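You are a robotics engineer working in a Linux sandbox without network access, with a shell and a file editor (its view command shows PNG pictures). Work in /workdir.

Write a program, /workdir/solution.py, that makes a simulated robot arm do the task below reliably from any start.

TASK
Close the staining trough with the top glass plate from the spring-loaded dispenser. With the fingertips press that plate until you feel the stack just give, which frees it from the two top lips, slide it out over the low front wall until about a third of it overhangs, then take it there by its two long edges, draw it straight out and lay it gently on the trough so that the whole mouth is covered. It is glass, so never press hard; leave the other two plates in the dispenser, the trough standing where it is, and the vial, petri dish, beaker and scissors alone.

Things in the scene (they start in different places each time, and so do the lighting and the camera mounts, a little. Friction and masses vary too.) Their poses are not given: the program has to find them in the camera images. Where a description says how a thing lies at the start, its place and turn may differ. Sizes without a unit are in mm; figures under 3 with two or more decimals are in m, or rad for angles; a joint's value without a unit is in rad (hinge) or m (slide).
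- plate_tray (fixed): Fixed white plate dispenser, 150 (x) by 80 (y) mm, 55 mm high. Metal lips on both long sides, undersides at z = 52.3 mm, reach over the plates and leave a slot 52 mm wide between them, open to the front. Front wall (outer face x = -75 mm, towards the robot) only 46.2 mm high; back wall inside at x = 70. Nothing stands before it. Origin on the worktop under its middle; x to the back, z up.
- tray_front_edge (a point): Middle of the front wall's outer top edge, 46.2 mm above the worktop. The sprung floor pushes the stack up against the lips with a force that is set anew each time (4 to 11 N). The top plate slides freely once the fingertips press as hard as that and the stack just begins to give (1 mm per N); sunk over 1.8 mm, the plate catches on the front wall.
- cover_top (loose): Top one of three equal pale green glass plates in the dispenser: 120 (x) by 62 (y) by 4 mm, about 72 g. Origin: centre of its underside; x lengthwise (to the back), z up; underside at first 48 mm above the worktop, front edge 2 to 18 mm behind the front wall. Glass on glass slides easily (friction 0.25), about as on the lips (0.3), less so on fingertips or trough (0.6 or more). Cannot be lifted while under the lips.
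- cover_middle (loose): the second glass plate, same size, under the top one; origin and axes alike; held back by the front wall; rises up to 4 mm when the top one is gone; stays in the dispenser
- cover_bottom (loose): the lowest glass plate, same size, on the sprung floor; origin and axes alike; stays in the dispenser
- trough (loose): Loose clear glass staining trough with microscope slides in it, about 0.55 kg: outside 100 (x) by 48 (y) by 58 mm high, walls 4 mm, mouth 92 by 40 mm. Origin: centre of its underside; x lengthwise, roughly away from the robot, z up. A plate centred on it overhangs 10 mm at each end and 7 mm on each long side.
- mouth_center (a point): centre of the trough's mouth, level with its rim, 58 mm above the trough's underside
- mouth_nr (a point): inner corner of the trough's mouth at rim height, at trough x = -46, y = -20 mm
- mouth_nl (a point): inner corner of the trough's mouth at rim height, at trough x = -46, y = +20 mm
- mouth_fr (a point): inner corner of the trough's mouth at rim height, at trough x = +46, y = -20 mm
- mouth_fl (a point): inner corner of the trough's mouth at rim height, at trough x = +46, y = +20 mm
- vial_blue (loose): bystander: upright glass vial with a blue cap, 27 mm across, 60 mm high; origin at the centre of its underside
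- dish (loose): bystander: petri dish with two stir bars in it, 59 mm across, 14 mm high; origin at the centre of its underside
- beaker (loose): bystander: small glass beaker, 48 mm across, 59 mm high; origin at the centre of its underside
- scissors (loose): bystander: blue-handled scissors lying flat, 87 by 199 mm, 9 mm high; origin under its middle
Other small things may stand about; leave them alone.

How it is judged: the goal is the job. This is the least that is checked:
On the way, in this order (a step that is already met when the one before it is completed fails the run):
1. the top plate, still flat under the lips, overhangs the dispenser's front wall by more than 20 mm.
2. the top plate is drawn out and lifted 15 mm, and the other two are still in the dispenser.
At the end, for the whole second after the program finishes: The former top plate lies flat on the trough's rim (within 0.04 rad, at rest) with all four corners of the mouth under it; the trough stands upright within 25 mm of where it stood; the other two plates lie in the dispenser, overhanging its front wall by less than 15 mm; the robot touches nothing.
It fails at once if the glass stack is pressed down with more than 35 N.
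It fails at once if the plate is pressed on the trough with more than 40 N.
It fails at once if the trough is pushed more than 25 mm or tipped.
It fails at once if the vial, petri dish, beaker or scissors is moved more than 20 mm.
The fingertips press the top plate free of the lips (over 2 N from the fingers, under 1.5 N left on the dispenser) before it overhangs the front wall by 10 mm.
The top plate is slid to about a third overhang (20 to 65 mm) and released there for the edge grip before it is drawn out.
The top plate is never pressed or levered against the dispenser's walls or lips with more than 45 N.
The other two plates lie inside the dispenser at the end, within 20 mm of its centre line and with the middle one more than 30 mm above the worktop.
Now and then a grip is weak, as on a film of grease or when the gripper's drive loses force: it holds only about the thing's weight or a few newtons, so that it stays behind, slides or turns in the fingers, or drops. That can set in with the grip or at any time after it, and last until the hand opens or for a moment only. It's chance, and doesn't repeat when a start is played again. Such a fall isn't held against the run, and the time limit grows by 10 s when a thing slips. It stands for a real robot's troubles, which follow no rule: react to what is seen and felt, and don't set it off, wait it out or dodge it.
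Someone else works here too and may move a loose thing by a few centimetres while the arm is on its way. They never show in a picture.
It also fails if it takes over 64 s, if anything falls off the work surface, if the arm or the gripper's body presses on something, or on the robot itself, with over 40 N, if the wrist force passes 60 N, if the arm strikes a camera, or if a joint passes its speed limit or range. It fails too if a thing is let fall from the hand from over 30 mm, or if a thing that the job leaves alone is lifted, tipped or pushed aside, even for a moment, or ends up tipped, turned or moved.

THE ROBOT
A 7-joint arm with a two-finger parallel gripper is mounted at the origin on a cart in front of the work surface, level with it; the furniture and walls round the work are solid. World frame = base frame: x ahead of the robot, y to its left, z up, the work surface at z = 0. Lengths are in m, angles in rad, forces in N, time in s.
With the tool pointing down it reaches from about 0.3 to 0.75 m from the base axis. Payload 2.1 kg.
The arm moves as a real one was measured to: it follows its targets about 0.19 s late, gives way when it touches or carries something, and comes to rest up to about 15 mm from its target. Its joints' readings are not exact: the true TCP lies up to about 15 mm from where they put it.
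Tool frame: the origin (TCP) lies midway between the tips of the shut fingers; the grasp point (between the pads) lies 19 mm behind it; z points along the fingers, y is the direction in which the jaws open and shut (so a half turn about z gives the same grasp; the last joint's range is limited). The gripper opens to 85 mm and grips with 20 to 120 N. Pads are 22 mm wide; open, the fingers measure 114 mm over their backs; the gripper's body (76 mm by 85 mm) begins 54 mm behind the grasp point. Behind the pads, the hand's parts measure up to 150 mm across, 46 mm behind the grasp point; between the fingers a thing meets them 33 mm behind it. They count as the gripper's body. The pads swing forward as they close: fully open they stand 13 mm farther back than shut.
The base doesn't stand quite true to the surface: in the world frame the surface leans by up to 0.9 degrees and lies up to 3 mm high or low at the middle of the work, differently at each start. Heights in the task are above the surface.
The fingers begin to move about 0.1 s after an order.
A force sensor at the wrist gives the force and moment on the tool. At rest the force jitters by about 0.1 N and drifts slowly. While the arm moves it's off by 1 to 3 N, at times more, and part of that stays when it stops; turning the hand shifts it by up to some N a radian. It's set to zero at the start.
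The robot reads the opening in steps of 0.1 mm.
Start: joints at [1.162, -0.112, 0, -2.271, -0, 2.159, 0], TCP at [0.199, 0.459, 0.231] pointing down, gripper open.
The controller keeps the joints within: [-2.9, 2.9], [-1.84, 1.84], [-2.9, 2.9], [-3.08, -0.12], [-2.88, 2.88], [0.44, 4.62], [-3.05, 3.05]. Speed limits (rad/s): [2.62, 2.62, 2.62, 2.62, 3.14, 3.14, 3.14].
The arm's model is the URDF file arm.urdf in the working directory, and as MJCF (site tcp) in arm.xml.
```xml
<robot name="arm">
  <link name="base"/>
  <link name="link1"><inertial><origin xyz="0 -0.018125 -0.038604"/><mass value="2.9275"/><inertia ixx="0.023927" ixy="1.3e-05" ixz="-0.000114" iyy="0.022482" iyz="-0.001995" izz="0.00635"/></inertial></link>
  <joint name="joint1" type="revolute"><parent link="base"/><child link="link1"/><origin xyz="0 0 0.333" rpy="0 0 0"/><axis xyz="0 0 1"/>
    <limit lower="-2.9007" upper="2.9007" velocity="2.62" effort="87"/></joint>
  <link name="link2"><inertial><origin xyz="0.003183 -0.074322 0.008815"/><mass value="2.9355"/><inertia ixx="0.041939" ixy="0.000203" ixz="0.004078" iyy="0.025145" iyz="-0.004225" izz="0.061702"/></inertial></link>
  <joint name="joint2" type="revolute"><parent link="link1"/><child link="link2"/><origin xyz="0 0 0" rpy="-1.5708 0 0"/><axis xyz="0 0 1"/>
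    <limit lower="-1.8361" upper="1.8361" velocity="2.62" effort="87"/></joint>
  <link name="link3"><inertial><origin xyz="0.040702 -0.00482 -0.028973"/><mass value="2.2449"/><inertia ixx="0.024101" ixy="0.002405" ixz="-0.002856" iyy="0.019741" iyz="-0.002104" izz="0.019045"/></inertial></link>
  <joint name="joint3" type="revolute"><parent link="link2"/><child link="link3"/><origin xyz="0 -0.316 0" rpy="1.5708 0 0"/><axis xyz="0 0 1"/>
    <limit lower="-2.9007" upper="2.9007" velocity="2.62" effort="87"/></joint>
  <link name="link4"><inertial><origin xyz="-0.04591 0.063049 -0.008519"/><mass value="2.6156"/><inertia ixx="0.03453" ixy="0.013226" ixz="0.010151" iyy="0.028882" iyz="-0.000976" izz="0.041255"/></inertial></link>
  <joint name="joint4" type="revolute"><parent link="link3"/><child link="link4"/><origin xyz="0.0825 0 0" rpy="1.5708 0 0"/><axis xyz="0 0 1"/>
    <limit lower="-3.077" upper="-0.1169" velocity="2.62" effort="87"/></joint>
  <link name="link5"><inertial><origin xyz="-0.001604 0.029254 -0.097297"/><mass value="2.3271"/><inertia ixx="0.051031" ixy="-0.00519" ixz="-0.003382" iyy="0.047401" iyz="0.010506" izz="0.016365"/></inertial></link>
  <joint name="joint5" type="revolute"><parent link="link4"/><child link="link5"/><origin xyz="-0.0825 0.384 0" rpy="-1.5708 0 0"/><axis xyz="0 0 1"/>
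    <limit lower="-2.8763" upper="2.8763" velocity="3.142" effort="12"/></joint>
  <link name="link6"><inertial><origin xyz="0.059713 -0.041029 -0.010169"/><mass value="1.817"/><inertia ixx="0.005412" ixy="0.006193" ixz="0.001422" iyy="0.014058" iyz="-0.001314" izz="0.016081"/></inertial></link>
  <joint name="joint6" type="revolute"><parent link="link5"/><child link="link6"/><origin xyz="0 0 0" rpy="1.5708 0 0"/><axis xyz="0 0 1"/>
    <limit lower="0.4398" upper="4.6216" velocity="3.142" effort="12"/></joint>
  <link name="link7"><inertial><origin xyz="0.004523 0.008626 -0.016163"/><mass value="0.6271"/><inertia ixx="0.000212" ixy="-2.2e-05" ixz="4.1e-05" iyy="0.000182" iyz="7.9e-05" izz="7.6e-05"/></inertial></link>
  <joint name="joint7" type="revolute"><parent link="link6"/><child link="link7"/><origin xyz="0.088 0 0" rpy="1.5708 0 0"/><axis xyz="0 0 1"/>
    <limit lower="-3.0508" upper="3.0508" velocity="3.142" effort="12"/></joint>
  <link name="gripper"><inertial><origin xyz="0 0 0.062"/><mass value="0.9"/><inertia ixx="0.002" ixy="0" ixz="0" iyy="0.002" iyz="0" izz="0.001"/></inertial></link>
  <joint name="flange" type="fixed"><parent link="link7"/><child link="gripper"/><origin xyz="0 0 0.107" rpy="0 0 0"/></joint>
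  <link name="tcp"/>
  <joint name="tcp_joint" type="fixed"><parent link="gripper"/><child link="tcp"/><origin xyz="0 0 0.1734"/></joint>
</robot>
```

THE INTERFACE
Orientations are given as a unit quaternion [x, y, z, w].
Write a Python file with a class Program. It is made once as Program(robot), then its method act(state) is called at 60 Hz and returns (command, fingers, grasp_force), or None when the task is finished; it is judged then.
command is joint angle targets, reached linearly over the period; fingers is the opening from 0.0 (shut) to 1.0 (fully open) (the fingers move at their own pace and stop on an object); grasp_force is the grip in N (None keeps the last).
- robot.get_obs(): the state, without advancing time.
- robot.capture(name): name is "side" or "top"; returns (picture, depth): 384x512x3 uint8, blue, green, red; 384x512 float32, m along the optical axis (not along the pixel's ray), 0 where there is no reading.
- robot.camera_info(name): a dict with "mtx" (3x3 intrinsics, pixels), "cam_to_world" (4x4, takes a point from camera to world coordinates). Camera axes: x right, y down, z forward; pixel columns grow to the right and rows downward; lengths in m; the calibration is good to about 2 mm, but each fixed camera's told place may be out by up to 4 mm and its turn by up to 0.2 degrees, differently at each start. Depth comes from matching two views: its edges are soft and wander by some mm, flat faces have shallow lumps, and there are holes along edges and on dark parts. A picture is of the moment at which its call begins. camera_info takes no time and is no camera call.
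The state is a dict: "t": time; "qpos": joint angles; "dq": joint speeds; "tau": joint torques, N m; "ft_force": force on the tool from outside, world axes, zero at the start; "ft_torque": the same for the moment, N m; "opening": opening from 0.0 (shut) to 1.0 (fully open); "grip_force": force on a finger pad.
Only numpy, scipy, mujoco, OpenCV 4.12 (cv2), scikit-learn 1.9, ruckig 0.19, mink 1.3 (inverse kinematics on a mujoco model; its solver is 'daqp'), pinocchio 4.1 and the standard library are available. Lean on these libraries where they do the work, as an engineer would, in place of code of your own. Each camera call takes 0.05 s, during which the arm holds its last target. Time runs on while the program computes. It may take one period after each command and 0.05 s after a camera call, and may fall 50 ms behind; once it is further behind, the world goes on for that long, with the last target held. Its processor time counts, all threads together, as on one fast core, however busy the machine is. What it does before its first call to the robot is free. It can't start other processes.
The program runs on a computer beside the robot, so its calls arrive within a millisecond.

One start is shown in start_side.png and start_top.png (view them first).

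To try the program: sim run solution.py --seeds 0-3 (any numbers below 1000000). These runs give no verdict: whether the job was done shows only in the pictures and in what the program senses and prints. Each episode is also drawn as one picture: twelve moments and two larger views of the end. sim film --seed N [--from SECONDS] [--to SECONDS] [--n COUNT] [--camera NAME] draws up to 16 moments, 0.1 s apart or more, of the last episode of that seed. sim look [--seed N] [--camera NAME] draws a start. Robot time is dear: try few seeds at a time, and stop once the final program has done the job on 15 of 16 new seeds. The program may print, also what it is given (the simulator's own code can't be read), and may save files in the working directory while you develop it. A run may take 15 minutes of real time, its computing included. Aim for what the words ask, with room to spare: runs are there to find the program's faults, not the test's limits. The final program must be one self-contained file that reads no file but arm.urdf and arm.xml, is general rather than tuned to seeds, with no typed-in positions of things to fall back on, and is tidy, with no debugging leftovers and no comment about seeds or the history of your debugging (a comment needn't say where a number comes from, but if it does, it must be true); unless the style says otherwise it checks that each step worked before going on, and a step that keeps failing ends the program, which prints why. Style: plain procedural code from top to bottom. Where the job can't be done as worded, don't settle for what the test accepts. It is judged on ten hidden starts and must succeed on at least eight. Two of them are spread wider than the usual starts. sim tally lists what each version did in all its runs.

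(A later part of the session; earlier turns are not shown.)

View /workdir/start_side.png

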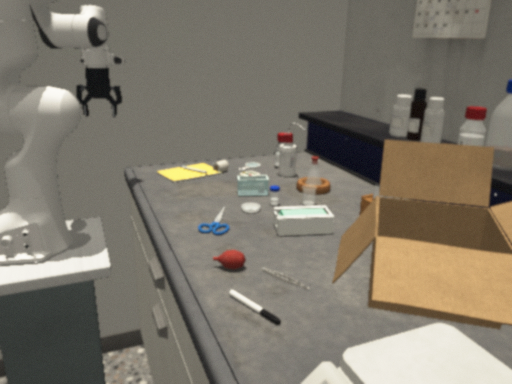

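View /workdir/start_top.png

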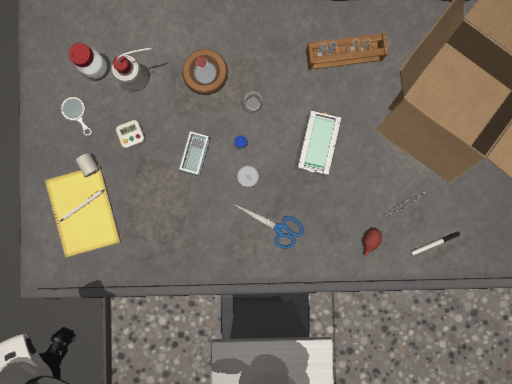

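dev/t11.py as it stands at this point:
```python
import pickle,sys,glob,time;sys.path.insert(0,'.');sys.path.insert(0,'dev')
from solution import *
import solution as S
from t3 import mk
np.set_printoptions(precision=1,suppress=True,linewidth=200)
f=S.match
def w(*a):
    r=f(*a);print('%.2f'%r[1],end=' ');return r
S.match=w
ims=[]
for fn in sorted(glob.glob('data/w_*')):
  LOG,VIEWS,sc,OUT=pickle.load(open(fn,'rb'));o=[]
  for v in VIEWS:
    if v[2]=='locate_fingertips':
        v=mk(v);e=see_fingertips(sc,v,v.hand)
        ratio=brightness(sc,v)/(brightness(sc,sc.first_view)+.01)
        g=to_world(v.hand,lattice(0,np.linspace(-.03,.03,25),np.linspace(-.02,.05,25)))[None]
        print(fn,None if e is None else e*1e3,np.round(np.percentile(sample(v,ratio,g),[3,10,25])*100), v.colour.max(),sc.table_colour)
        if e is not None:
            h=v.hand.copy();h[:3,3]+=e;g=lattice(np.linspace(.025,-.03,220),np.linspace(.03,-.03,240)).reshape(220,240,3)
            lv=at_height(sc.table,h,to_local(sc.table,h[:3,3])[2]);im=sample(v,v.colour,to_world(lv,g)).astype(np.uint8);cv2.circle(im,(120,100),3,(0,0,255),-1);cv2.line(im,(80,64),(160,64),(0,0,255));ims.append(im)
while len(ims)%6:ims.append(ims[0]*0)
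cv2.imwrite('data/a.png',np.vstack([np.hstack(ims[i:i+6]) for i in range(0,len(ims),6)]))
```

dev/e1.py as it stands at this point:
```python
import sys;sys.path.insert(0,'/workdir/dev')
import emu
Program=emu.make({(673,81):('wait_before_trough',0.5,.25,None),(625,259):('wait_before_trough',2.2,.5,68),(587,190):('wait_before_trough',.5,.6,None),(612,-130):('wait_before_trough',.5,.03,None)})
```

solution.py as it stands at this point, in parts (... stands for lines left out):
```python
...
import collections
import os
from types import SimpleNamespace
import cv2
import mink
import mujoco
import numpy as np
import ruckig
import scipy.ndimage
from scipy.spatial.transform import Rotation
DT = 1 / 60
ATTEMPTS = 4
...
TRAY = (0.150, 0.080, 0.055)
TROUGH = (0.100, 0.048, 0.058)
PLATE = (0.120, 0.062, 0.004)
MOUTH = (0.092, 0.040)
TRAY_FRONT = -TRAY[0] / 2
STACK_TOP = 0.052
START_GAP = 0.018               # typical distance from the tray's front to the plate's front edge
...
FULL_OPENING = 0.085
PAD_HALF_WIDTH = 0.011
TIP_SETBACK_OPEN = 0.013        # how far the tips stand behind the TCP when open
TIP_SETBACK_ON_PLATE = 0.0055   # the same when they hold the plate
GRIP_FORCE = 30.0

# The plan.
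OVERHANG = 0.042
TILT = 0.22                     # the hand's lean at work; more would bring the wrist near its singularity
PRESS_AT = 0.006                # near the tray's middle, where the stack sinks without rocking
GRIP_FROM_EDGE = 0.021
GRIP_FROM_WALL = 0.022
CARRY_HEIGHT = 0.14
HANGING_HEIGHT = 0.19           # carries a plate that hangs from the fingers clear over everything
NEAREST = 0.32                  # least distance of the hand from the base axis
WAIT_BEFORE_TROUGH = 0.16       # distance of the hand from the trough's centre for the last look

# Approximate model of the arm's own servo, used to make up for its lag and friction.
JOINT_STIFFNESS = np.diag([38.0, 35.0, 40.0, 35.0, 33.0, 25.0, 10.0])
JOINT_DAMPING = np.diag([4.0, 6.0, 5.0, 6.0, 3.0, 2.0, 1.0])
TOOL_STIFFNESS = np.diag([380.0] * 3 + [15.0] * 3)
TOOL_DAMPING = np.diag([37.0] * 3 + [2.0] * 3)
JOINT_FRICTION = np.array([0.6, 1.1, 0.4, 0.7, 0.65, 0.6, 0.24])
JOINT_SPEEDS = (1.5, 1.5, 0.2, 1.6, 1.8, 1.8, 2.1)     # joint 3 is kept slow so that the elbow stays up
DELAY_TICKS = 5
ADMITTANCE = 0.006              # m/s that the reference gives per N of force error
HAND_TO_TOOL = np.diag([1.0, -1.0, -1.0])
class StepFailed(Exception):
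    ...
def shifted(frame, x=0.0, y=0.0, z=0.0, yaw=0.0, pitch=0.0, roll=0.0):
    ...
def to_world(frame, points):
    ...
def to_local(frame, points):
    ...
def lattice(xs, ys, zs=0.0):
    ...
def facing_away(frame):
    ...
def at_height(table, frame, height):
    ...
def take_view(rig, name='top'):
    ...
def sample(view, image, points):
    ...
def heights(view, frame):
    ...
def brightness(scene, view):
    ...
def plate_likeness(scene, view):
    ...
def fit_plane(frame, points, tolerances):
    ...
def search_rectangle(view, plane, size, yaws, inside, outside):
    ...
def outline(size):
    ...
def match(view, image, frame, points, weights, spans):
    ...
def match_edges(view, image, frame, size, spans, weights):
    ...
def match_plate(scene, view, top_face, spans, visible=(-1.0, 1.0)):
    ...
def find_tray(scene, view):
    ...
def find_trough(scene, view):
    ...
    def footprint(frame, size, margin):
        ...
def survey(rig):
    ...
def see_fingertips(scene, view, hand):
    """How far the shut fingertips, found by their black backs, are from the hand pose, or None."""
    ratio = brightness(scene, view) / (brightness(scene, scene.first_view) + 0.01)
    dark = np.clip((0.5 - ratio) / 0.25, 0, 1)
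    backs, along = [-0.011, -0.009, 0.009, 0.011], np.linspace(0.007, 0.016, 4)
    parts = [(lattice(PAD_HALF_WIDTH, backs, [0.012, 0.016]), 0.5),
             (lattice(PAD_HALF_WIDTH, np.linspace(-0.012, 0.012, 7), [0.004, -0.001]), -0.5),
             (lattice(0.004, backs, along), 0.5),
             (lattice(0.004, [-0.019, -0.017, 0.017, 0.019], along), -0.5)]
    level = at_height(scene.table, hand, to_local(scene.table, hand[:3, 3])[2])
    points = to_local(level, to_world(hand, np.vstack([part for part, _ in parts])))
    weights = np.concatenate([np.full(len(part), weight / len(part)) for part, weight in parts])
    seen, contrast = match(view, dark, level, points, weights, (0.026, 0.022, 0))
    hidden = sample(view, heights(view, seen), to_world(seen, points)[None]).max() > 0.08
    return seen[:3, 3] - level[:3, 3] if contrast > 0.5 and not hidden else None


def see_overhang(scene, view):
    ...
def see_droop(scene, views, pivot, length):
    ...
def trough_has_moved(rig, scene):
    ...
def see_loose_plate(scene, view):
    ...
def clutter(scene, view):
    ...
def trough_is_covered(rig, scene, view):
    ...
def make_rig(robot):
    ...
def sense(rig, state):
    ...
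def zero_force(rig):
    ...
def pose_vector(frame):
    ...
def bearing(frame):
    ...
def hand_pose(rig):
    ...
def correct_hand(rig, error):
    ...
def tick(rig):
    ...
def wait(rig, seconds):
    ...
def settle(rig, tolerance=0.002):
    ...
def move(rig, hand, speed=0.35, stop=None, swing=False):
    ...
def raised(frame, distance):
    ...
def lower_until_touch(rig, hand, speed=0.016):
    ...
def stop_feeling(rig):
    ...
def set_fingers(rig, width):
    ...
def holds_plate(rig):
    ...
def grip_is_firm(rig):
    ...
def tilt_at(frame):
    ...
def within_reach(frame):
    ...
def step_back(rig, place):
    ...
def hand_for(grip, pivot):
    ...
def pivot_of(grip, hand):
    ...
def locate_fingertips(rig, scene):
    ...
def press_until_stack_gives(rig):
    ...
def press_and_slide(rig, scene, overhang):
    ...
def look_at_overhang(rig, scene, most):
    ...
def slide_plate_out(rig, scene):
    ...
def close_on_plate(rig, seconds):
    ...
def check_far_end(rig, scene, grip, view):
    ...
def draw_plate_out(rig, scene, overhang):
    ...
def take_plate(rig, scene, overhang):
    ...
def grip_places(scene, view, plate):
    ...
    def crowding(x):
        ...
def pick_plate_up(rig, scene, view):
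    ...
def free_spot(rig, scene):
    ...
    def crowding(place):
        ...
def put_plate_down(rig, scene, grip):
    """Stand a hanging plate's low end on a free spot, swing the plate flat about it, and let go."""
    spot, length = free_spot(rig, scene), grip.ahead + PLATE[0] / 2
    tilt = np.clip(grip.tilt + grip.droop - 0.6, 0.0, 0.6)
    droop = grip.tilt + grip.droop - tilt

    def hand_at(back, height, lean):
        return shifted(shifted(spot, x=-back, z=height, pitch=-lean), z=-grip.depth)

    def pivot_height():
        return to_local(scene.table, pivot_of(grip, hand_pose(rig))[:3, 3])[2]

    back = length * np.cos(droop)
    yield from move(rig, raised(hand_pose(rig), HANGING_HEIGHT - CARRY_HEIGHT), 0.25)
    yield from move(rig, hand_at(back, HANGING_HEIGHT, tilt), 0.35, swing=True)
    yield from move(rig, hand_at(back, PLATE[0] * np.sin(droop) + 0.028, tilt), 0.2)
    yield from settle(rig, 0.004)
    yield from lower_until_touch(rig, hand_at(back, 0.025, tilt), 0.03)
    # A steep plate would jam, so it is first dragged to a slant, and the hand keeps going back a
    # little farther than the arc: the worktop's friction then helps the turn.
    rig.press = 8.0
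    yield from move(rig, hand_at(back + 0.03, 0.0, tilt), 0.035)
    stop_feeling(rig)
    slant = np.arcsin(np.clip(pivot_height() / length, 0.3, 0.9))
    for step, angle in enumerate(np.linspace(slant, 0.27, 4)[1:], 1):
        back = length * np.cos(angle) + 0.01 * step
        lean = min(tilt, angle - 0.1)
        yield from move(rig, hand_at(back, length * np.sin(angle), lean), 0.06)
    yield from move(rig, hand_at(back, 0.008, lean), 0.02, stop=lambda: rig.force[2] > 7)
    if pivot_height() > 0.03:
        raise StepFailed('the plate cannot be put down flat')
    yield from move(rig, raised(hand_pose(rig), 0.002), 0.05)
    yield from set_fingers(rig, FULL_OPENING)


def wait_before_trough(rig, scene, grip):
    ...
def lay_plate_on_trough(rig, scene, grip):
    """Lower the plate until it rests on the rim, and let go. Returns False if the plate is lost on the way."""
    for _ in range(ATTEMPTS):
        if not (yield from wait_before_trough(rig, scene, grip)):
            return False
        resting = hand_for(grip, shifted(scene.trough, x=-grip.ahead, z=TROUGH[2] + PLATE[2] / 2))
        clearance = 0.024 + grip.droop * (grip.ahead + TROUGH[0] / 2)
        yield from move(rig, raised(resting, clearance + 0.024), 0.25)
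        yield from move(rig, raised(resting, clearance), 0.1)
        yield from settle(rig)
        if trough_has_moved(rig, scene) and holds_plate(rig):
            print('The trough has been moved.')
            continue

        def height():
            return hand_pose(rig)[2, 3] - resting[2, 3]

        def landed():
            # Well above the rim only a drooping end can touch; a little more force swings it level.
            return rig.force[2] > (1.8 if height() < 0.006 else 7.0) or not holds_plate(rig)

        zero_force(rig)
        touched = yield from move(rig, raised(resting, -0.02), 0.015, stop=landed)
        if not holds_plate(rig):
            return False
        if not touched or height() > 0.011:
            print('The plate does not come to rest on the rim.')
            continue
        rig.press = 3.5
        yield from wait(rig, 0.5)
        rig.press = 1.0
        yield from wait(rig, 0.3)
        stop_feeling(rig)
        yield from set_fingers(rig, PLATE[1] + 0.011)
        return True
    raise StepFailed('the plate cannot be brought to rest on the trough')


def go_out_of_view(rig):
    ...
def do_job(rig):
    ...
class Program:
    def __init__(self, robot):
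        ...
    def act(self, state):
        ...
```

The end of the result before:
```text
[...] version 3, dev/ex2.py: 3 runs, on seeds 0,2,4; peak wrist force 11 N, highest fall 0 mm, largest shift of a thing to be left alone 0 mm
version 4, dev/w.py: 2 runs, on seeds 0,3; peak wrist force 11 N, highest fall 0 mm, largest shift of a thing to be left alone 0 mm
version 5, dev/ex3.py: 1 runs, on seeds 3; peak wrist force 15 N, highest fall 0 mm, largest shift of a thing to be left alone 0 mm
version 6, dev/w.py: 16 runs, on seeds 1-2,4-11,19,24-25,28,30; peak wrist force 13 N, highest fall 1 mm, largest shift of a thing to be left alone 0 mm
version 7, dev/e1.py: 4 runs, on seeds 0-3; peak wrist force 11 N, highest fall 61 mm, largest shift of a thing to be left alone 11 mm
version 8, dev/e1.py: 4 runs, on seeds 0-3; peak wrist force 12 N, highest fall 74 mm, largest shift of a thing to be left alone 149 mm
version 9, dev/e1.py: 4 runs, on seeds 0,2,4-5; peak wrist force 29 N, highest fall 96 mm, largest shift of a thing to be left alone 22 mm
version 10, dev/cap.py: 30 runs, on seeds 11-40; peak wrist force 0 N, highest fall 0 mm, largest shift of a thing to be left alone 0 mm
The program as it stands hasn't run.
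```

```bash
cd /workdir && sed -n 897,1000p solution.py; awk 'length>120{print FILENAME": "FNR": "length}' solution.py; python dev/t11.py; sim --help; sim tally --help
```

View /workdir/pics/film_29_4.png

```text
def go_out_of_view(rig):
    yield from move(rig, raised(hand_pose(rig), max(0.0, CARRY_HEIGHT - rig.measured[2, 3])), 0.3)
    rig.fingers = 1.0
    yield from move(rig, rig.home, 0.45, swing=True)


def do_job(rig):
    scene = survey(rig)
    yield from locate_fingertips(rig, scene)
    overhang = yield from slide_plate_out(rig, scene)
    grip = yield from take_plate(rig, scene, overhang)
    for _ in range(ATTEMPTS):
        if grip is not None and (yield from lay_plate_on_trough(rig, scene, grip)):
            yield from step_back(rig, shifted(scene.trough, x=-WAIT_BEFORE_TROUGH, z=CARRY_HEIGHT))
            if trough_is_covered(rig, scene, take_view(rig)):
                return
        print('Looking for the plate.')
        yield from go_out_of_view(rig)
        view = take_view(rig)
        if trough_is_covered(rig, scene, view):
            return
        grip = yield from pick_plate_up(rig, scene, view)
    raise StepFailed('the plate cannot be laid over the mouth of the trough')


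class Program:
    def __init__(self, robot):
        cv2.setNumThreads(1)
        self.rig = make_rig(robot)
        self.steps = do_job(self.rig)

    def act(self, state):
        sense(self.rig, state)
        try:
            return next(self.steps, None)
        except StepFailed as reason:
            print(f'Stopped: {reason}.')
            return None
0.82 data/w_494_117.pkl [-18.   -0.8  -0.1] [22. 34. 72.] 237.0 [100.  104.  109.5]
0.81 data/w_516_-101.pkl [-6.1 10.5  0. ] [14. 15. 25.] 234.0 [ 96.5 102.  107. ]
0.82 data/w_547_279.pkl None [14. 18. 36.] 232.0 [109. 110. 113.]
0.79 data/w_547_279.pkl [-11.4   2.9  -0.1] [14. 16. 29.] 232.5 [109. 110. 113.]
0.88 data/w_564_-16.pkl [-13.8   9.2   0. ] [20. 26. 58.] 188.0 [101.  104.5 110. ]
0.82 data/w_570_110.pkl [-15.4  -1.1  -0.1] [24. 30. 54.] 236.0 [ 96.   98.  101.5]
0.68 data/w_574_250.pkl [-12.1  -1.7   0.1] [24. 25. 39.] 190.0 [ 96.5  98.5 103. ]
0.87 data/w_587_190.pkl [-7.9  3.2  0. ] [13. 16. 24.] 244.0 [103.5 110.  116. ]
0.75 data/w_589_-138.pkl [-8.5  4.  -0.1] [13. 14. 23.] 249.0 [102.5 105.5 110.5]
0.91 data/w_612_-130.pkl [-11.    7.6   0.1] [12. 14. 37.] 223.0 [102.  109.5 118. ]
0.88 data/w_612_183.pkl [-11.9   0.3   0.1] [13. 15. 35.] 231.0 [103.5 114.5 124. ]
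0.89 data/w_625_-64.pkl [-13.3  10.6   0.2] [17. 23. 49.] 238.0 [ 95.5 104.5 111. ]
0.79 data/w_625_259.pkl [-15.3   0.5   0.2] [15. 22. 49.] 222.0 [108.  114.5 120. ]
0.61 data/w_626_68.pkl [-17.    1.5   0.2] [30. 36. 62.] 243.0 [108.5 115.  121. ]
0.78 data/w_647_162.pkl [-11.9   3.6   0.1] [24. 25. 37.] 246.0 [105.  111.  118.5]
0.88 data/w_672_-71.pkl [-5.6  8.2  0. ] [12. 14. 16.] 221.5 [103.  109.  114.5]
0.90 data/w_673_81.pkl [-8.5  3.8  0. ] [15. 17. 22.] 251.0 [102. 107. 112.]
0.77 data/w_684_-195.pkl [-6.6  8.1  0. ] [10. 13. 20.] 209.0 [ 92.5  97.  101.5]
usage: sim [-h] {run,look,film,tally} ...

positional arguments:
  {run,look,film,tally}

options:
  -h, --help            show this help message and exit
usage: sim tally [-h] [program]

positional arguments:
  program

options:
  -h, --help  show this help message and exit
```

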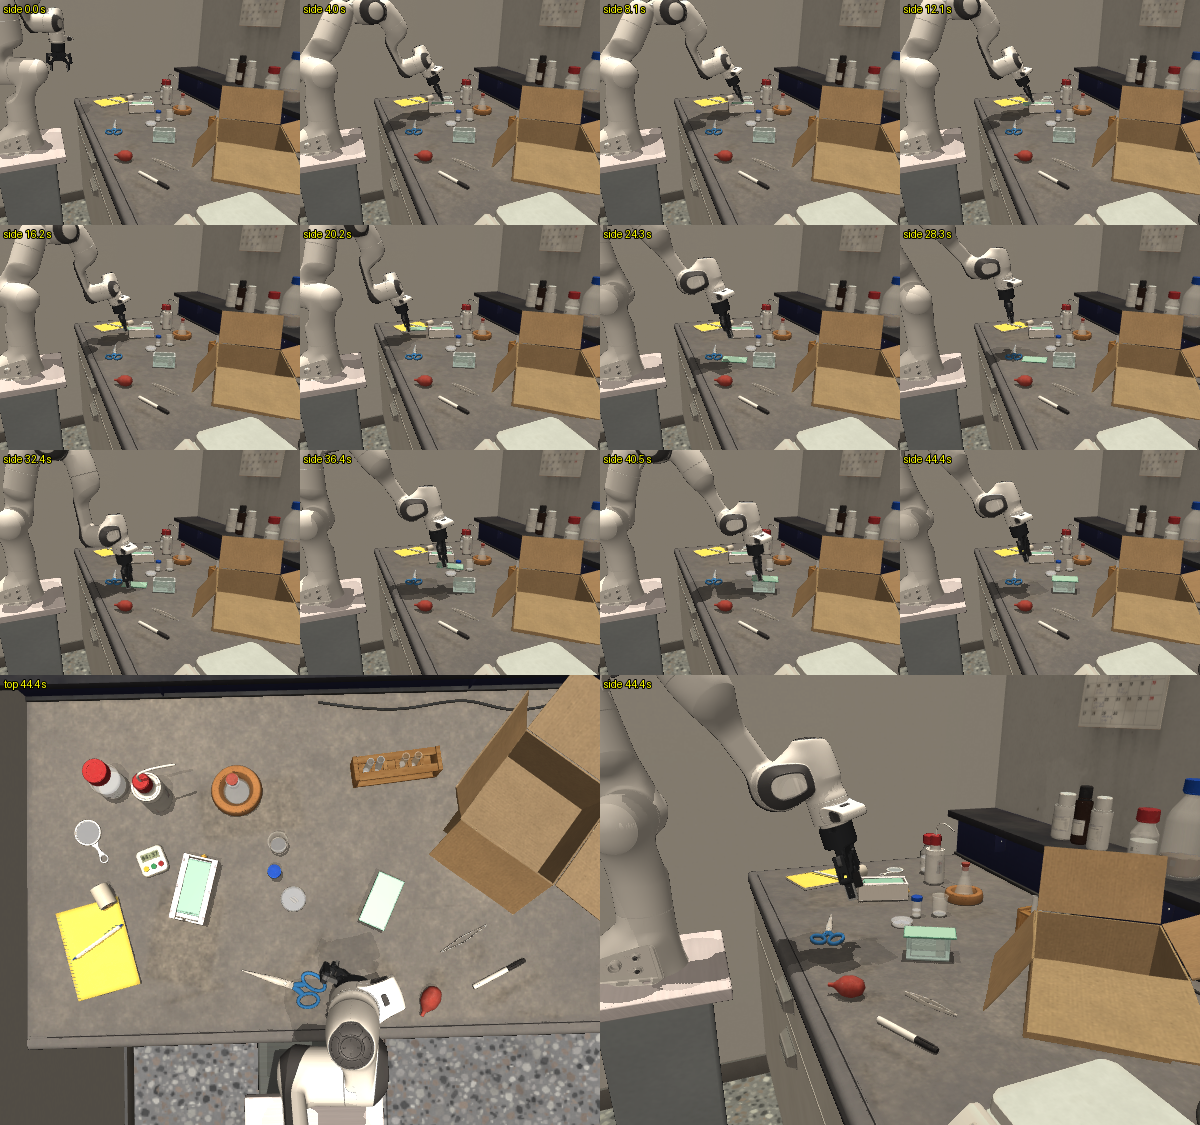

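```bash
cd /workdir && python - <<'E'
s=open('solution.py').read()
s=s.replace("""    dark = np.clip((0.5 - ratio) / 0.25, 0, 1)
""","""    around = lattice(0.0, np.linspace(-0.03, 0.03, 25), np.linspace(-0.02, 0.05, 25))
    black = min(np.percentile(sample(view, ratio, to_world(hand, around)[None]), 3), 0.4)
    dark = np.clip((black + 0.35 - ratio) / 0.25, 0, 1)
""")
s=s.replace("""    for _ in range(ATTEMPTS):
        if not (yield from wait_before_trough(rig, scene, grip)):
            return False
""","""    highest = 0.011
    for _ in range(ATTEMPTS):
        if not (yield from wait_before_trough(rig, scene, grip)):
            return False
""")
s=s.replace("""        if not touched or height() > 0.011:
            print('The plate does not come to rest on the rim.')
            continue
""","""        if not touched or height() > highest:
            print('The plate does not come to rest on the rim.')
            highest = 0.02      # if it lands early again after a fresh look, it has slid down the pads
            continue
""")
open('solution.py','w').write(s)
E
python dev/t11.py | cut -c1-70; python -m pyflakes solution.py 2>&1 | head; for n in $(grep -oE '^[A-Z_]+ =' solution.py | tr -d ' ='); do c=$(grep -cw $n solution.py); [ $c -lt 2 ] && echo unused $n; done; for n in $(grep -oE '^def [a-z_]+' solution.py | cut -c5-); do c=$(grep -cw $n solution.py); [ $c -lt 2 ] && echo unused $n; done; sim run dev/e1.py --seeds 0,2,5
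```

```text
0.85 data/w_494_117.pkl [-15.7  -0.3  -0.1] [22. 34. 72.] 237.0 [100. 
0.82 data/w_516_-101.pkl [-6.2 10.2  0. ] [14. 15. 25.] 234.0 [ 96.5 1
0.81 data/w_547_279.pkl None [14. 18. 36.] 232.0 [109. 110. 113.]
0.78 data/w_547_279.pkl [-11.4   2.9  -0.1] [14. 16. 29.] 232.5 [109. 
0.90 data/w_564_-16.pkl [-13.3   9.2   0. ] [20. 26. 58.] 188.0 [101. 
0.89 data/w_570_110.pkl [-14.5  -1.   -0.1] [24. 30. 54.] 236.0 [ 96. 
0.79 data/w_574_250.pkl [-10.7  -1.6   0.1] [24. 25. 39.] 190.0 [ 96.5
0.85 data/w_587_190.pkl [-8.6  3.   0. ] [13. 16. 24.] 244.0 [103.5 11
0.74 data/w_589_-138.pkl [-8.5  4.  -0.1] [13. 14. 23.] 249.0 [102.5 1
0.91 data/w_612_-130.pkl [-11.2   7.6   0.1] [12. 14. 37.] 223.0 [102.
0.87 data/w_612_183.pkl [-12.3   0.5   0.1] [13. 15. 35.] 231.0 [103.5
0.91 data/w_625_-64.pkl [-12.5  10.5   0.2] [17. 23. 49.] 238.0 [ 95.5
0.80 data/w_625_259.pkl [-15.3   0.5   0.2] [15. 22. 49.] 222.0 [108. 
0.89 data/w_626_68.pkl [-13.2   2.7   0.2] [30. 36. 62.] 243.0 [108.5 
0.85 data/w_647_162.pkl [-9.9  4.4  0.1] [24. 25. 37.] 246.0 [105.  11
0.87 data/w_672_-71.pkl [-6.   7.9  0. ] [12. 14. 16.] 221.5 [103.  10
0.90 data/w_673_81.pkl [-8.5  3.8  0. ] [15. 17. 22.] 251.0 [102. 107.
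0.78 data/w_684_-195.pkl [-7.8  8.1  0. ] [10. 13. 20.] 209.0 [ 92.5  
seed 0: ran (54.47 s, 1.2 s of it while the program computed)
  peaks (forces smoothed over 0.04 s; joint_speed as a share of its limit): {'wrist_N': 11.7, 'joint_speed': 0.71}
  printed:
    0.0       contrast 0.71
    0.0     find_trough [ 547.2 -135.1    3.  -196.     2.2    7.5]
    0.0     survey [ 673.6   81.9    4.6 -294.     3.     7.3]
    2.9       contrast 0.93
    2.9     correct_hand (array([-8.6,  4.2,  0. ]), array([-8. ,  5.2,  0. ]))
    10.2     correct_hand (array([ 0.4,  0.1, -3.5]), array([-7.6,  5.2, -3.5]))
    10.2 The stack gives at 11.1 N.
    15.0     match_plate (array([ 0.3, -1.5, -0. ]), '0.91')
    15.0 The plate overhangs by 42 mm.
    18.4     correct_hand (array([0.3, 0.9, 0. ]), array([-7.1,  6.1, -3.5]))
    21.1     match_plate (array([-0.3,  0. ,  0. ]), '0.91')
    21.1     correct_hand (array([0., 0., 0.]), array([-7.1,  6.1, -3.5]))
    22.2 EMU weak 61.69800000000006
    22.5 EMU over
    23.6       contrast 0.71
    23.6     find_trough [ 547.3 -135.1    3.  -195.     2.2    7.5]
    23.6     see_droop 1.571
    23.6 The plate has turned by 1.6 rad in the fingers.
    33.5 Looking for the plate.
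    36.1     match_plate (array([-10. ,   7.5,   0. ]), '0.25')
    36.1     match_plate (array([-1.7, -0.8,  0. ]), '0.60')
    36.1     see_loose_plate [438.8 189.2  10.6 184.   -0.7   7.8]
    45.4       contrast 0.71
    45.4     find_trough [ 547.3 -135.1    3.  -195.     2.2    7.5]
    45.4     see_droop 0.017
    45.4     match_plate (array([-7.5, -0.9,  0. ]), '0.77')
    45.4     correct_hand (array([-0.2, -0.9, -0. ]), array([-7.1,  5.2, -3.5]))
    47.7     trough_has_moved False
    52.8     match_plate (array([2.3, 1.2, 0. ]), '0.88')
    52.8     trough_has_moved False
    52.8 The plate lies on the trough with 10 mm to spare round the mouth.
    /workdir/data/w_673_81.pkl
seed 2: ran (46.69 s, 1.18 s of it while the program computed)
  peaks (forces smoothed over 0.04 s; joint_speed as a share of its limit): {'wrist_N': 9.49, 'joint_speed': 0.48}
  printed:
    0.0       contrast 0.76
    0.0     find_trough [ 547.3 -218.4   -0.8 -407.     1.2   12.9]
    0.0     survey [ 587.6  190.1    4.4 -246.    -0.8   12.9]
    2.5       contrast 0.83
    2.5     correct_hand (array([-10.1,   1.5,  -0. ]), array([-9.2,  4.4, -0. ]))
    9.6     correct_hand (array([ 0.1,  0.1, -1.1]), array([-9. ,  4.5, -1.2]))
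    9.6 The stack gives at 8.8 N.
    14.4     match_plate (array([ 0.3, -2. ,  0. ]), '0.88')
    14.4 The plate overhangs by 40 mm.
    18.2     correct_hand (array([0.2, 0.6, 0. ]), array([-8.7,  5. , -1.2]))
    21.0     match_plate (array([-0. ,  1.5,  0. ]), '0.84')
    21.0     correct_hand (array([0.4, 1.5, 0. ]), array([-7.6,  6.1, -1.1]))
    22.2 EMU weak 61.720000000000056
    22.8 EMU over
    24.1       contrast 0.76
    24.1     find_trough [ 547.3 -218.4   -0.8 -407.     1.2   12.9]
    24.1 Looking for the plate.
    27.3     match_plate (array([-10.3,   8. ,  -0. ]), '0.26')
    27.3     match_plate (array([-0.1,  0.5,  0. ]), '0.48')
    27.3     see_loose_plate [ 452.   105.1   10.1 -729.9    5.3   11.8]
    37.5       contrast 0.76
    37.5     find_trough [ 547.5 -218.7   -0.8 -410.     1.3   12.9]
    37.5     see_droop 0.064
    37.5     match_plate (array([-2.8, -3.2,  0. ]), '0.56')
    37.5     correct_hand (array([-1.2, -2.9, -0. ]), array([-7.6,  2.9, -1.2]))
    39.8     trough_has_moved False
    44.9     match_plate (array([2.8, 4. , 0. ]), '0.73')
    44.9     trough_has_moved False
    44.9 The plate lies on the trough with 5 mm to spare round the mouth.
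    /workdir/data/w_587_190.pkl
seed 5: ran (55.43 s, 1.2 s of it while the program computed)
  peaks (forces smoothed over 0.04 s; joint_speed as a share of its limit): {'wrist_N': 11.06, 'joint_speed': 0.7}
  printed:
    0.0       contrast 0.66
    0.0     find_trough [ 533.7  327.9    4.  -480.     6.5   10.9]
    0.0     survey [ 612.7 -130.7   -1.8 -131.     2.4   12.5]
    3.2       contrast 0.84
    3.2     correct_hand (array([-10.3,   7.9,   0.1]), array([-11.7,   5.6,   0.1]))
    9.3     correct_hand (array([ 0.3, -0.4, -3.6]), array([-11.3,   5.3,  -3.5]))
    9.3 The stack gives at 7.2 N.
    14.2     match_plate (array([ 0.8, -1.2,  0. ]), '0.74')
    14.2 The plate overhangs by 43 mm.
    17.6     correct_hand (array([0.1, 0.4, 0. ]), array([-11.4,   5.7,  -3.5]))
    20.3     match_plate (array([-2.3, -1.7, -0. ]), '0.71')
    20.3     correct_hand (array([-0.2, -1.7, -0. ]), array([-11.2,   4. ,  -3.5]))
    21.5 EMU weak 61.69800000000006
    21.5 EMU over
    23.8       contrast 0.67
    23.8     find_trough [ 534.5  330.2    4.1 -581.     7.6   10.2]
    23.8     see_droop 1.297
    23.8 The plate has turned by 1.3 rad in the fingers.
    34.4 Looking for the plate.
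    37.2     match_plate (array([-10. ,  -7.7,   0. ]), '0.22')
    37.2     match_plate (array([2.1, 1.2, 0. ]), '0.39')
    37.2     see_loose_plate [535.7 167.1   6.7 310.   -3.2  12.3]
    46.6       contrast 0.67
    46.6     find_trough [ 534.5  330.2    4.1 -581.     7.6   10.2]
    46.6     see_droop 0.014
    46.6     match_plate (array([-10. ,   5.2,  -0. ]), '0.42')
    46.6     correct_hand (array([2.9, 4.3, 0.1]), array([-6. ,  5. , -3.4]))
    48.8     trough_has_moved False
    53.7     match_plate (array([ 0.3, -0.3,  0. ]), '0.67')
    53.7     trough_has_moved False
    53.7 The plate lies on the trough with 11 mm to spare round the mouth.
    /workdir/data/w_612_-130.pkl
seed 0 drawn, picture: /workdir/pics/film_74_0.png
seed 2 drawn, picture: /workdir/pics/film_74_2.png
seed 5 drawn, picture: /workdir/pics/film_74_5.png
3 run
```

```bash
cd /workdir && sim tally | tail -3; sim film --seed 5 --from 21.2 --to 24.2 --n 12 --camera side
```

View /workdir/pics/film_74_5.png

```text
version 9, dev/e1.py: 7 runs, on seeds 0,2,4-5; peak wrist force 29 N, highest fall 96 mm, largest shift of a thing to be left alone 22 mm
version 10, dev/cap.py: 30 runs, on seeds 11-40; peak wrist force 0 N, highest fall 0 mm, largest shift of a thing to be left alone 0 mm
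The program as it stands hasn't run.
picture: /workdir/pics/part_6_5.png
```

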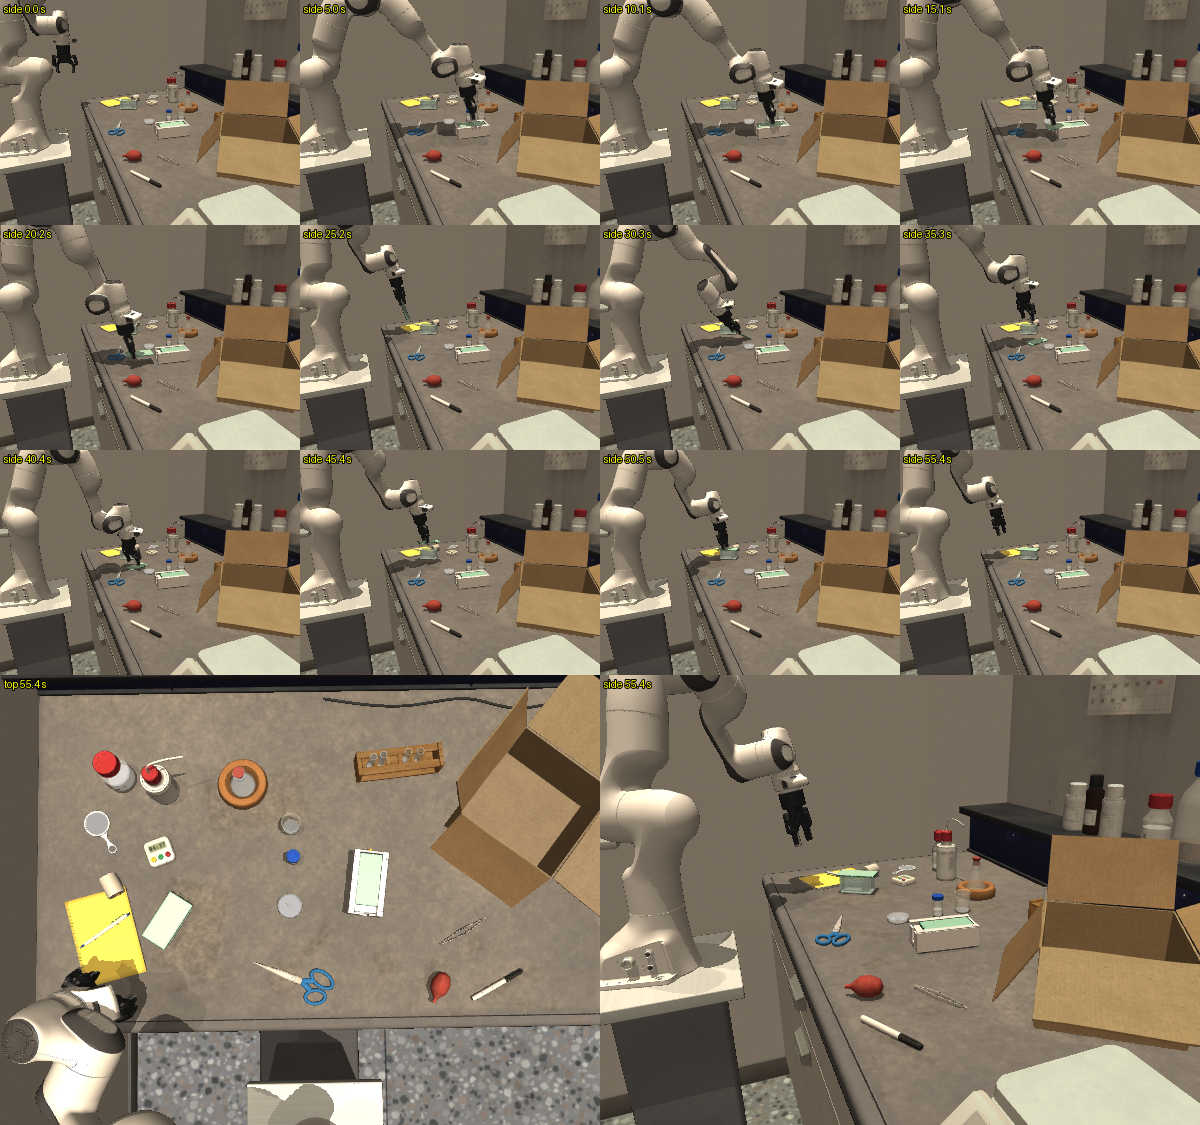

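View /workdir/pics/part_6_5.png

```bash
cd /workdir && python - <<'E'
import pickle,glob,numpy as np,solution as S
np.set_printoptions(precision=3,suppress=True,linewidth=200)
for fn in sorted(glob.glob('data/w_*')):
    LOG,V,sc,O=pickle.load(open(fn,'rb'))
    cam=sc.first_view.camera[:3,3]
    out=[]
    for h in (.14,.175):
      w=S.within_reach(S.shifted(sc.trough,x=-.16,z=h))
      p=S.to_world(w,[(0.099,-.031,0),(0.099,.031,0)])
      q=cam+(p-cam)*((cam[2]-sc.trough[2,3]-.058)/(cam[2]-p[:,2]))[:,None]
      out.append(S.to_local(sc.trough,q)[:,:2].ravel())
    print(cam,sc.trough[:2,3],*out)
E
```

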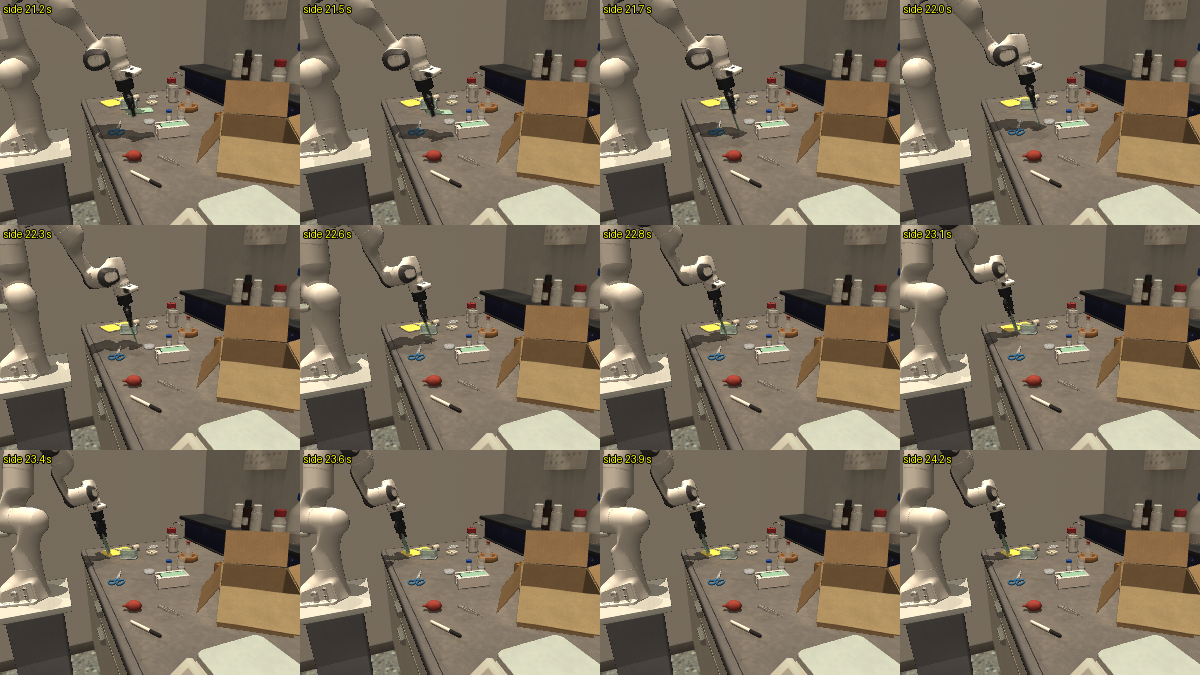

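```text
[0.488 0.038 1.369] [ 0.602 -0.05 ] [-0.056 -0.034 -0.056  0.033] [-0.054 -0.035 -0.054  0.033]
[0.486 0.012 1.4  ] [0.528 0.318] [-0.064 -0.014 -0.065  0.052] [-0.066 -0.006 -0.066  0.062]
[0.479 0.027 1.378] [ 0.638 -0.124] [-0.065 -0.047 -0.065  0.019] [-0.067 -0.055 -0.067  0.013]
[0.504 0.014 1.381] [0.577 0.158] [-0.067 -0.024 -0.067  0.042] [-0.07  -0.021 -0.07   0.047]
[0.47  0.043 1.394] [0.589 0.004] [-0.058 -0.036 -0.058  0.031] [-0.057 -0.038 -0.057  0.03 ]
[0.518 0.01  1.404] [ 0.542 -0.071] [-0.063 -0.039 -0.063  0.027] [-0.065 -0.042 -0.065  0.026]
[0.499 0.012 1.401] [ 0.548 -0.219] [-0.056 -0.047 -0.056  0.019] [-0.054 -0.054 -0.054  0.014]
[0.498 0.02  1.393] [0.561 0.19 ] [-0.066 -0.022 -0.066  0.044] [-0.068 -0.018 -0.068  0.05 ]
[0.494 0.015 1.401] [0.534 0.33 ] [-0.073 -0.015 -0.074  0.051] [-0.079 -0.008 -0.079  0.06 ]
[0.5   0.042 1.392] [ 0.655 -0.118] [-0.055 -0.044 -0.055  0.022] [-0.052 -0.051 -0.052  0.017]
[0.536 0.035 1.375] [0.559 0.314] [-0.065 -0.014 -0.065  0.052] [-0.068 -0.007 -0.068  0.062]
[0.532 0.036 1.376] [ 0.582 -0.163] [-0.055 -0.043 -0.055  0.023] [-0.053 -0.048 -0.053  0.02 ]
[0.516 0.05  1.398] [ 0.656 -0.053] [-0.055 -0.04  -0.055  0.026] [-0.052 -0.044 -0.052  0.024]
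[0.521 0.022 1.407] [ 0.606 -0.116] [-0.059 -0.043 -0.059  0.023] [-0.057 -0.048 -0.057  0.02 ]
[0.505 0.034 1.398] [0.58  0.248] [-0.052 -0.024 -0.052  0.042] [-0.048 -0.021 -0.048  0.047]
[0.517 0.034 1.381] [ 0.547 -0.135] [-0.061 -0.044 -0.061  0.022] [-0.061 -0.051 -0.061  0.017]
[0.511 0.027 1.372] [0.667 0.126] [-0.056 -0.028 -0.055  0.038] [-0.053 -0.026 -0.053  0.042]
```

```bash
cd /workdir && python - <<'E'
s=open('solution.py').read()
s=s.replace("""CARRY_HEIGHT = 0.14
HANGING_HEIGHT = 0.19           # carries a plate that hangs from the fingers clear over everything
""","""CARRY_HEIGHT = 0.175            # clears the trough, vial and beaker even if the plate swings down in the fingers
""")
s=s.replace("WAIT_BEFORE_TROUGH = 0.16       #","WAIT_BEFORE_TROUGH = 0.165      #")
s=s.replace("""    yield from move(rig, raised(hand_pose(rig), HANGING_HEIGHT - CARRY_HEIGHT), 0.25)
    yield from move(rig, hand_at(back, HANGING_HEIGHT, tilt), 0.35, swing=True)
""","""    yield from move(rig, hand_at(back, CARRY_HEIGHT + 0.015, tilt), 0.35, swing=True)
""")
open('solution.py','w').write(s)
E
grep -n HANGING solution.py; cat dev/t6.py; python dev/t6.py | tail -20; sim run dev/e1.py --seeds 5
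```

```text
import sys;sys.path.insert(0,'.')
from solution import *
import solution as S
np.set_printoptions(precision=2,suppress=True,linewidth=200)
q0=np.array([1.162, -0.112, 0, -2.271, -0, 2.159, 0])
st=lambda q:dict(t=0,qpos=q,dq=np.zeros(7),ft_force=np.zeros(3),opening=1,grip_force=0)
rng=np.random.default_rng(0)
for n in range(40):
    sg=rng.choice([-1,1]);e=lambda a,b:a+(b-a)*rng.beta(.4,.4)
    tray=shifted(np.eye(4),e(.46,.73),sg*e(0,.33),0,e(-.5,.5));tr=shifted(np.eye(4),e(.47,.7),-sg*e(.03,.38),0,e(-1.1,1.1))
    rig=make_rig(SimpleNamespace(get_obs=lambda:st(q0)))
    ab=shifted(tray,x=.006,z=.1);ab[:3,:3]=bearing(ab).as_matrix()
    end=shifted(tray,x=-.19,z=.05);wt=within_reach(shifted(tr,x=-.16,z=.14));t=tilt_at(end);g=SimpleNamespace(tilt=t,depth=.018)
    back=within_reach(shifted(tray,x=-.192,z=.1))
    seq=[shifted(ab,pitch=-.6),shifted(ab,z=-.01,pitch=-TILT),shifted(tray,x=.006,z=.057,pitch=-TILT),shifted(tray,x=-.054,z=.057,pitch=-TILT),shifted(back,pitch=-tilt_at(back)),hand_for(g,shifted(tray,x=-.096,z=.05)),hand_for(g,end),raised(hand_for(g,end),.08),hand_for(g,shifted(wt,pitch=t-tilt_at(wt))),hand_for(g,shifted(tr,x=-.04,z=.06)),shifted(wt,pitch=-tilt_at(wt)),rig.home]
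    E=[];Q=[];V=0
    for k,h in enumerate(seq):
        m=0
        for c in move(rig,h,.35,swing=k in(0,8,11)):
            sense(rig,st(rig.ik.q.copy()));m=max(m,np.linalg.norm(rig.measured[:3,3]-rig.reference[:3]));Q.append(rig.ik.q.copy())
        for c in wait(rig,.25): sense(rig,st(rig.ik.q.copy()))
        E.append(m*1e3)
    Q=np.array(Q);r=rig.model.jnt_range;mg=np.minimum(Q-r[:,0],r[:,1]-Q).min(0)
    print(pose_vector(tray)[[0,1,3]],pose_vector(tr)[[0,1,3]],'%.2f'%t,np.round(E).astype(int),mg.argmin()+1,'%.2f'%mg.min(),'q3 %.2f q5 %.2f'%(abs(Q[:,2]).max(),abs(Q[:,4]).max()))
[ 0.66 -0.25 -0.32] [0.47 0.32 0.72] 0.22 [0 0 0 0 0 0 0 0 0 0 0 0] 4 0.25 q3 0.01 q5 0.13
[ 0.48  0.03 -0.49] [ 0.68 -0.38 -0.01] 0.04 [0 0 0 0 0 0 0 0 0 0 0 0] 4 0.12 q3 0.01 q5 0.55
[0.73 0.04 0.49] [ 0.56 -0.07  0.46] 0.22 [0 0 0 0 0 0 0 0 0 0 0 0] 4 0.38 q3 0.01 q5 0.43
[0.65 0.27 0.47] [ 0.69 -0.38  0.19] 0.22 [0 0 0 0 0 0 0 0 0 0 0 0] 4 0.52 q3 0.01 q5 0.26
[ 0.62  0.33 -0.23] [ 0.7  -0.04 -1.07] 0.22 [0 0 0 0 0 0 0 0 0 0 0 0] 4 0.78 q3 0.01 q5 0.43
[ 0.69 -0.06  0.06] [0.48 0.04 0.76] 0.22 [0 0 0 0 0 0 0 0 0 0 0 0] 4 0.22 q3 0.01 q5 0.61
[ 0.73 -0.02 -0.45] [0.66 0.34 1.05] 0.22 [0 0 0 0 0 0 0 0 0 0 0 0] 4 0.73 q3 0.01 q5 0.39
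[ 0.61  0.14 -0.49] [ 0.53 -0.24  0.44] 0.22 [0 0 0 0 0 0 0 0 0 0 0 0] 4 0.48 q3 0.01 q5 0.55
[ 0.63  0.16 -0.48] [ 0.62 -0.31  0.71] 0.22 [0 0 0 0 0 0 0 0 0 0 0 0] 4 0.68 q3 0.01 q5 0.50
[ 0.47 -0.08  0.39] [0.48 0.16 0.98] 0.04 [0 0 0 0 0 0 0 0 0 0 0 0] 4 0.11 q3 0.01 q5 0.56
[ 0.52 -0.31  0.43] [0.47 0.33 0.08] 0.22 [0 0 0 0 0 0 0 0 0 0 0 0] 4 0.38 q3 0.01 q5 0.47
[ 0.52 -0.24 -0.04] [0.63 0.22 0.16] 0.18 [0 0 0 0 0 0 0 0 0 0 0 0] 4 0.25 q3 0.01 q5 0.56
[ 0.6  -0.09  0.5 ] [ 0.7   0.35 -0.59] 0.22 [0 0 0 0 0 0 0 0 0 0 0 0] 4 0.46 q3 0.01 q5 0.62
[0.71 0.29 0.25] [ 0.52 -0.37 -1.1 ] 0.22 [0 0 0 0 0 0 0 0 0 0 0 0] 4 0.56 q3 0.01 q5 0.31
[ 0.68 -0.24  0.45] [ 0.55  0.17 -1.03] 0.22 [0 0 0 0 0 0 0 0 0 0 0 0] 4 0.76 q3 0.01 q5 0.39
[0.71 0.13 0.48] [ 0.49 -0.23  0.37] 0.22 [0 0 0 0 0 0 0 0 0 0 0 0] 4 0.44 q3 0.01 q5 0.50
[ 0.47 -0.03 -0.06] [ 0.7   0.25 -1.08] -0.07 [0 0 0 0 0 0 1 2 2 0 0 0] 4 0.06 q3 0.02 q5 0.24
[0.47 0.   0.38] [ 0.65 -0.05  0.11] -0.04 [0 0 0 0 0 0 1 1 0 0 0 0] 4 0.06 q3 0.01 q5 0.51
[ 0.6  -0.    0.48] [0.48 0.33 0.75] 0.22 [0 0 0 0 0 0 0 0 0 0 0 0] 4 0.27 q3 0.02 q5 0.70
[0.66 0.29 0.45] [ 0.47 -0.21  0.22] 0.22 [0 0 0 0 0 0 0 0 0 0 0 0] 4 0.29 q3 0.01 q5 0.54
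seed 5: ran (65.71 s, 1.71 s of it while the program computed)
  peaks (forces smoothed over 0.04 s; joint_speed as a share of its limit): {'wrist_N': 11.01, 'joint_speed': 0.69}
  printed:
    0.0       contrast 0.66
    0.0     find_trough [ 533.7  327.9    4.  -480.     6.5   10.9]
    0.0     survey [ 612.7 -130.7   -1.8 -131.     2.4   12.5]
    3.2       contrast 0.84
    3.2     correct_hand (array([-10.3,   7.9,   0.1]), array([-11.7,   5.6,   0.1]))
    9.3     correct_hand (array([ 0.3, -0.4, -3.6]), array([-11.3,   5.3,  -3.5]))
    9.3 The stack gives at 7.3 N.
    14.2     match_plate (array([ 0.8, -1.5, -0. ]), '0.73')
    14.2 The plate overhangs by 43 mm.
    17.6     correct_hand (array([0.1, 0.4, 0. ]), array([-11.4,   5.7,  -3.5]))
    20.3     match_plate (array([-1.7, -1.7,  0. ]), '0.72')
    20.3     correct_hand (array([-0.2, -1.7, -0. ]), array([-11.2,   4. ,  -3.5]))
    21.5 EMU weak 61.69800000000006
    21.5 EMU over
    23.9       contrast 0.67
    23.9     find_trough [ 533.7  327.9    4.  -480.     6.5   10.9]
    23.9     see_droop 1.307
    23.9 The plate has turned by 1.3 rad in the fingers.
    33.9 Looking for the plate.
    36.7     match_plate (array([-9.7, -7.7, -0. ]), '0.21')
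    36.7     match_plate (array([2.1, 1.2, 0. ]), '0.39')
    36.7     see_loose_plate [535.7 167.2   6.3 310.   -3.2  12.3]
    44.7 Looking for the plate.
    46.9     match_plate (array([10. , -7.7, -0. ]), '0.22')
    46.9     match_plate (array([ 0.5, -0. , -0. ]), '0.39')
    46.9     see_loose_plate [533.2 172.    6.1 294.   -3.   12.3]
    56.5       contrast 0.67
    56.5     find_trough [ 533.7  327.9    4.  -480.     6.5   10.9]
    56.5     see_droop 0.025
    56.5     match_plate (array([-8.3,  5.2,  0. ]), '0.49')
    56.5     correct_hand (array([2.4, 4.6, 0.1]), array([-6.2,  5.5, -3.4]))
    58.9     trough_has_moved False
    /workdir/data/w_612_-130.pkl
    64.0     match_plate (array([-0.3, -0. ,  0. ]), '0.69')
    64.0     trough_has_moved False
    64.0 The plate lies on the trough with 11 mm to spare round the mouth.
    /workdir/data/w_612_-130.pkl
seed 5 drawn, picture: /workdir/pics/film_75_5.png
1 run
```

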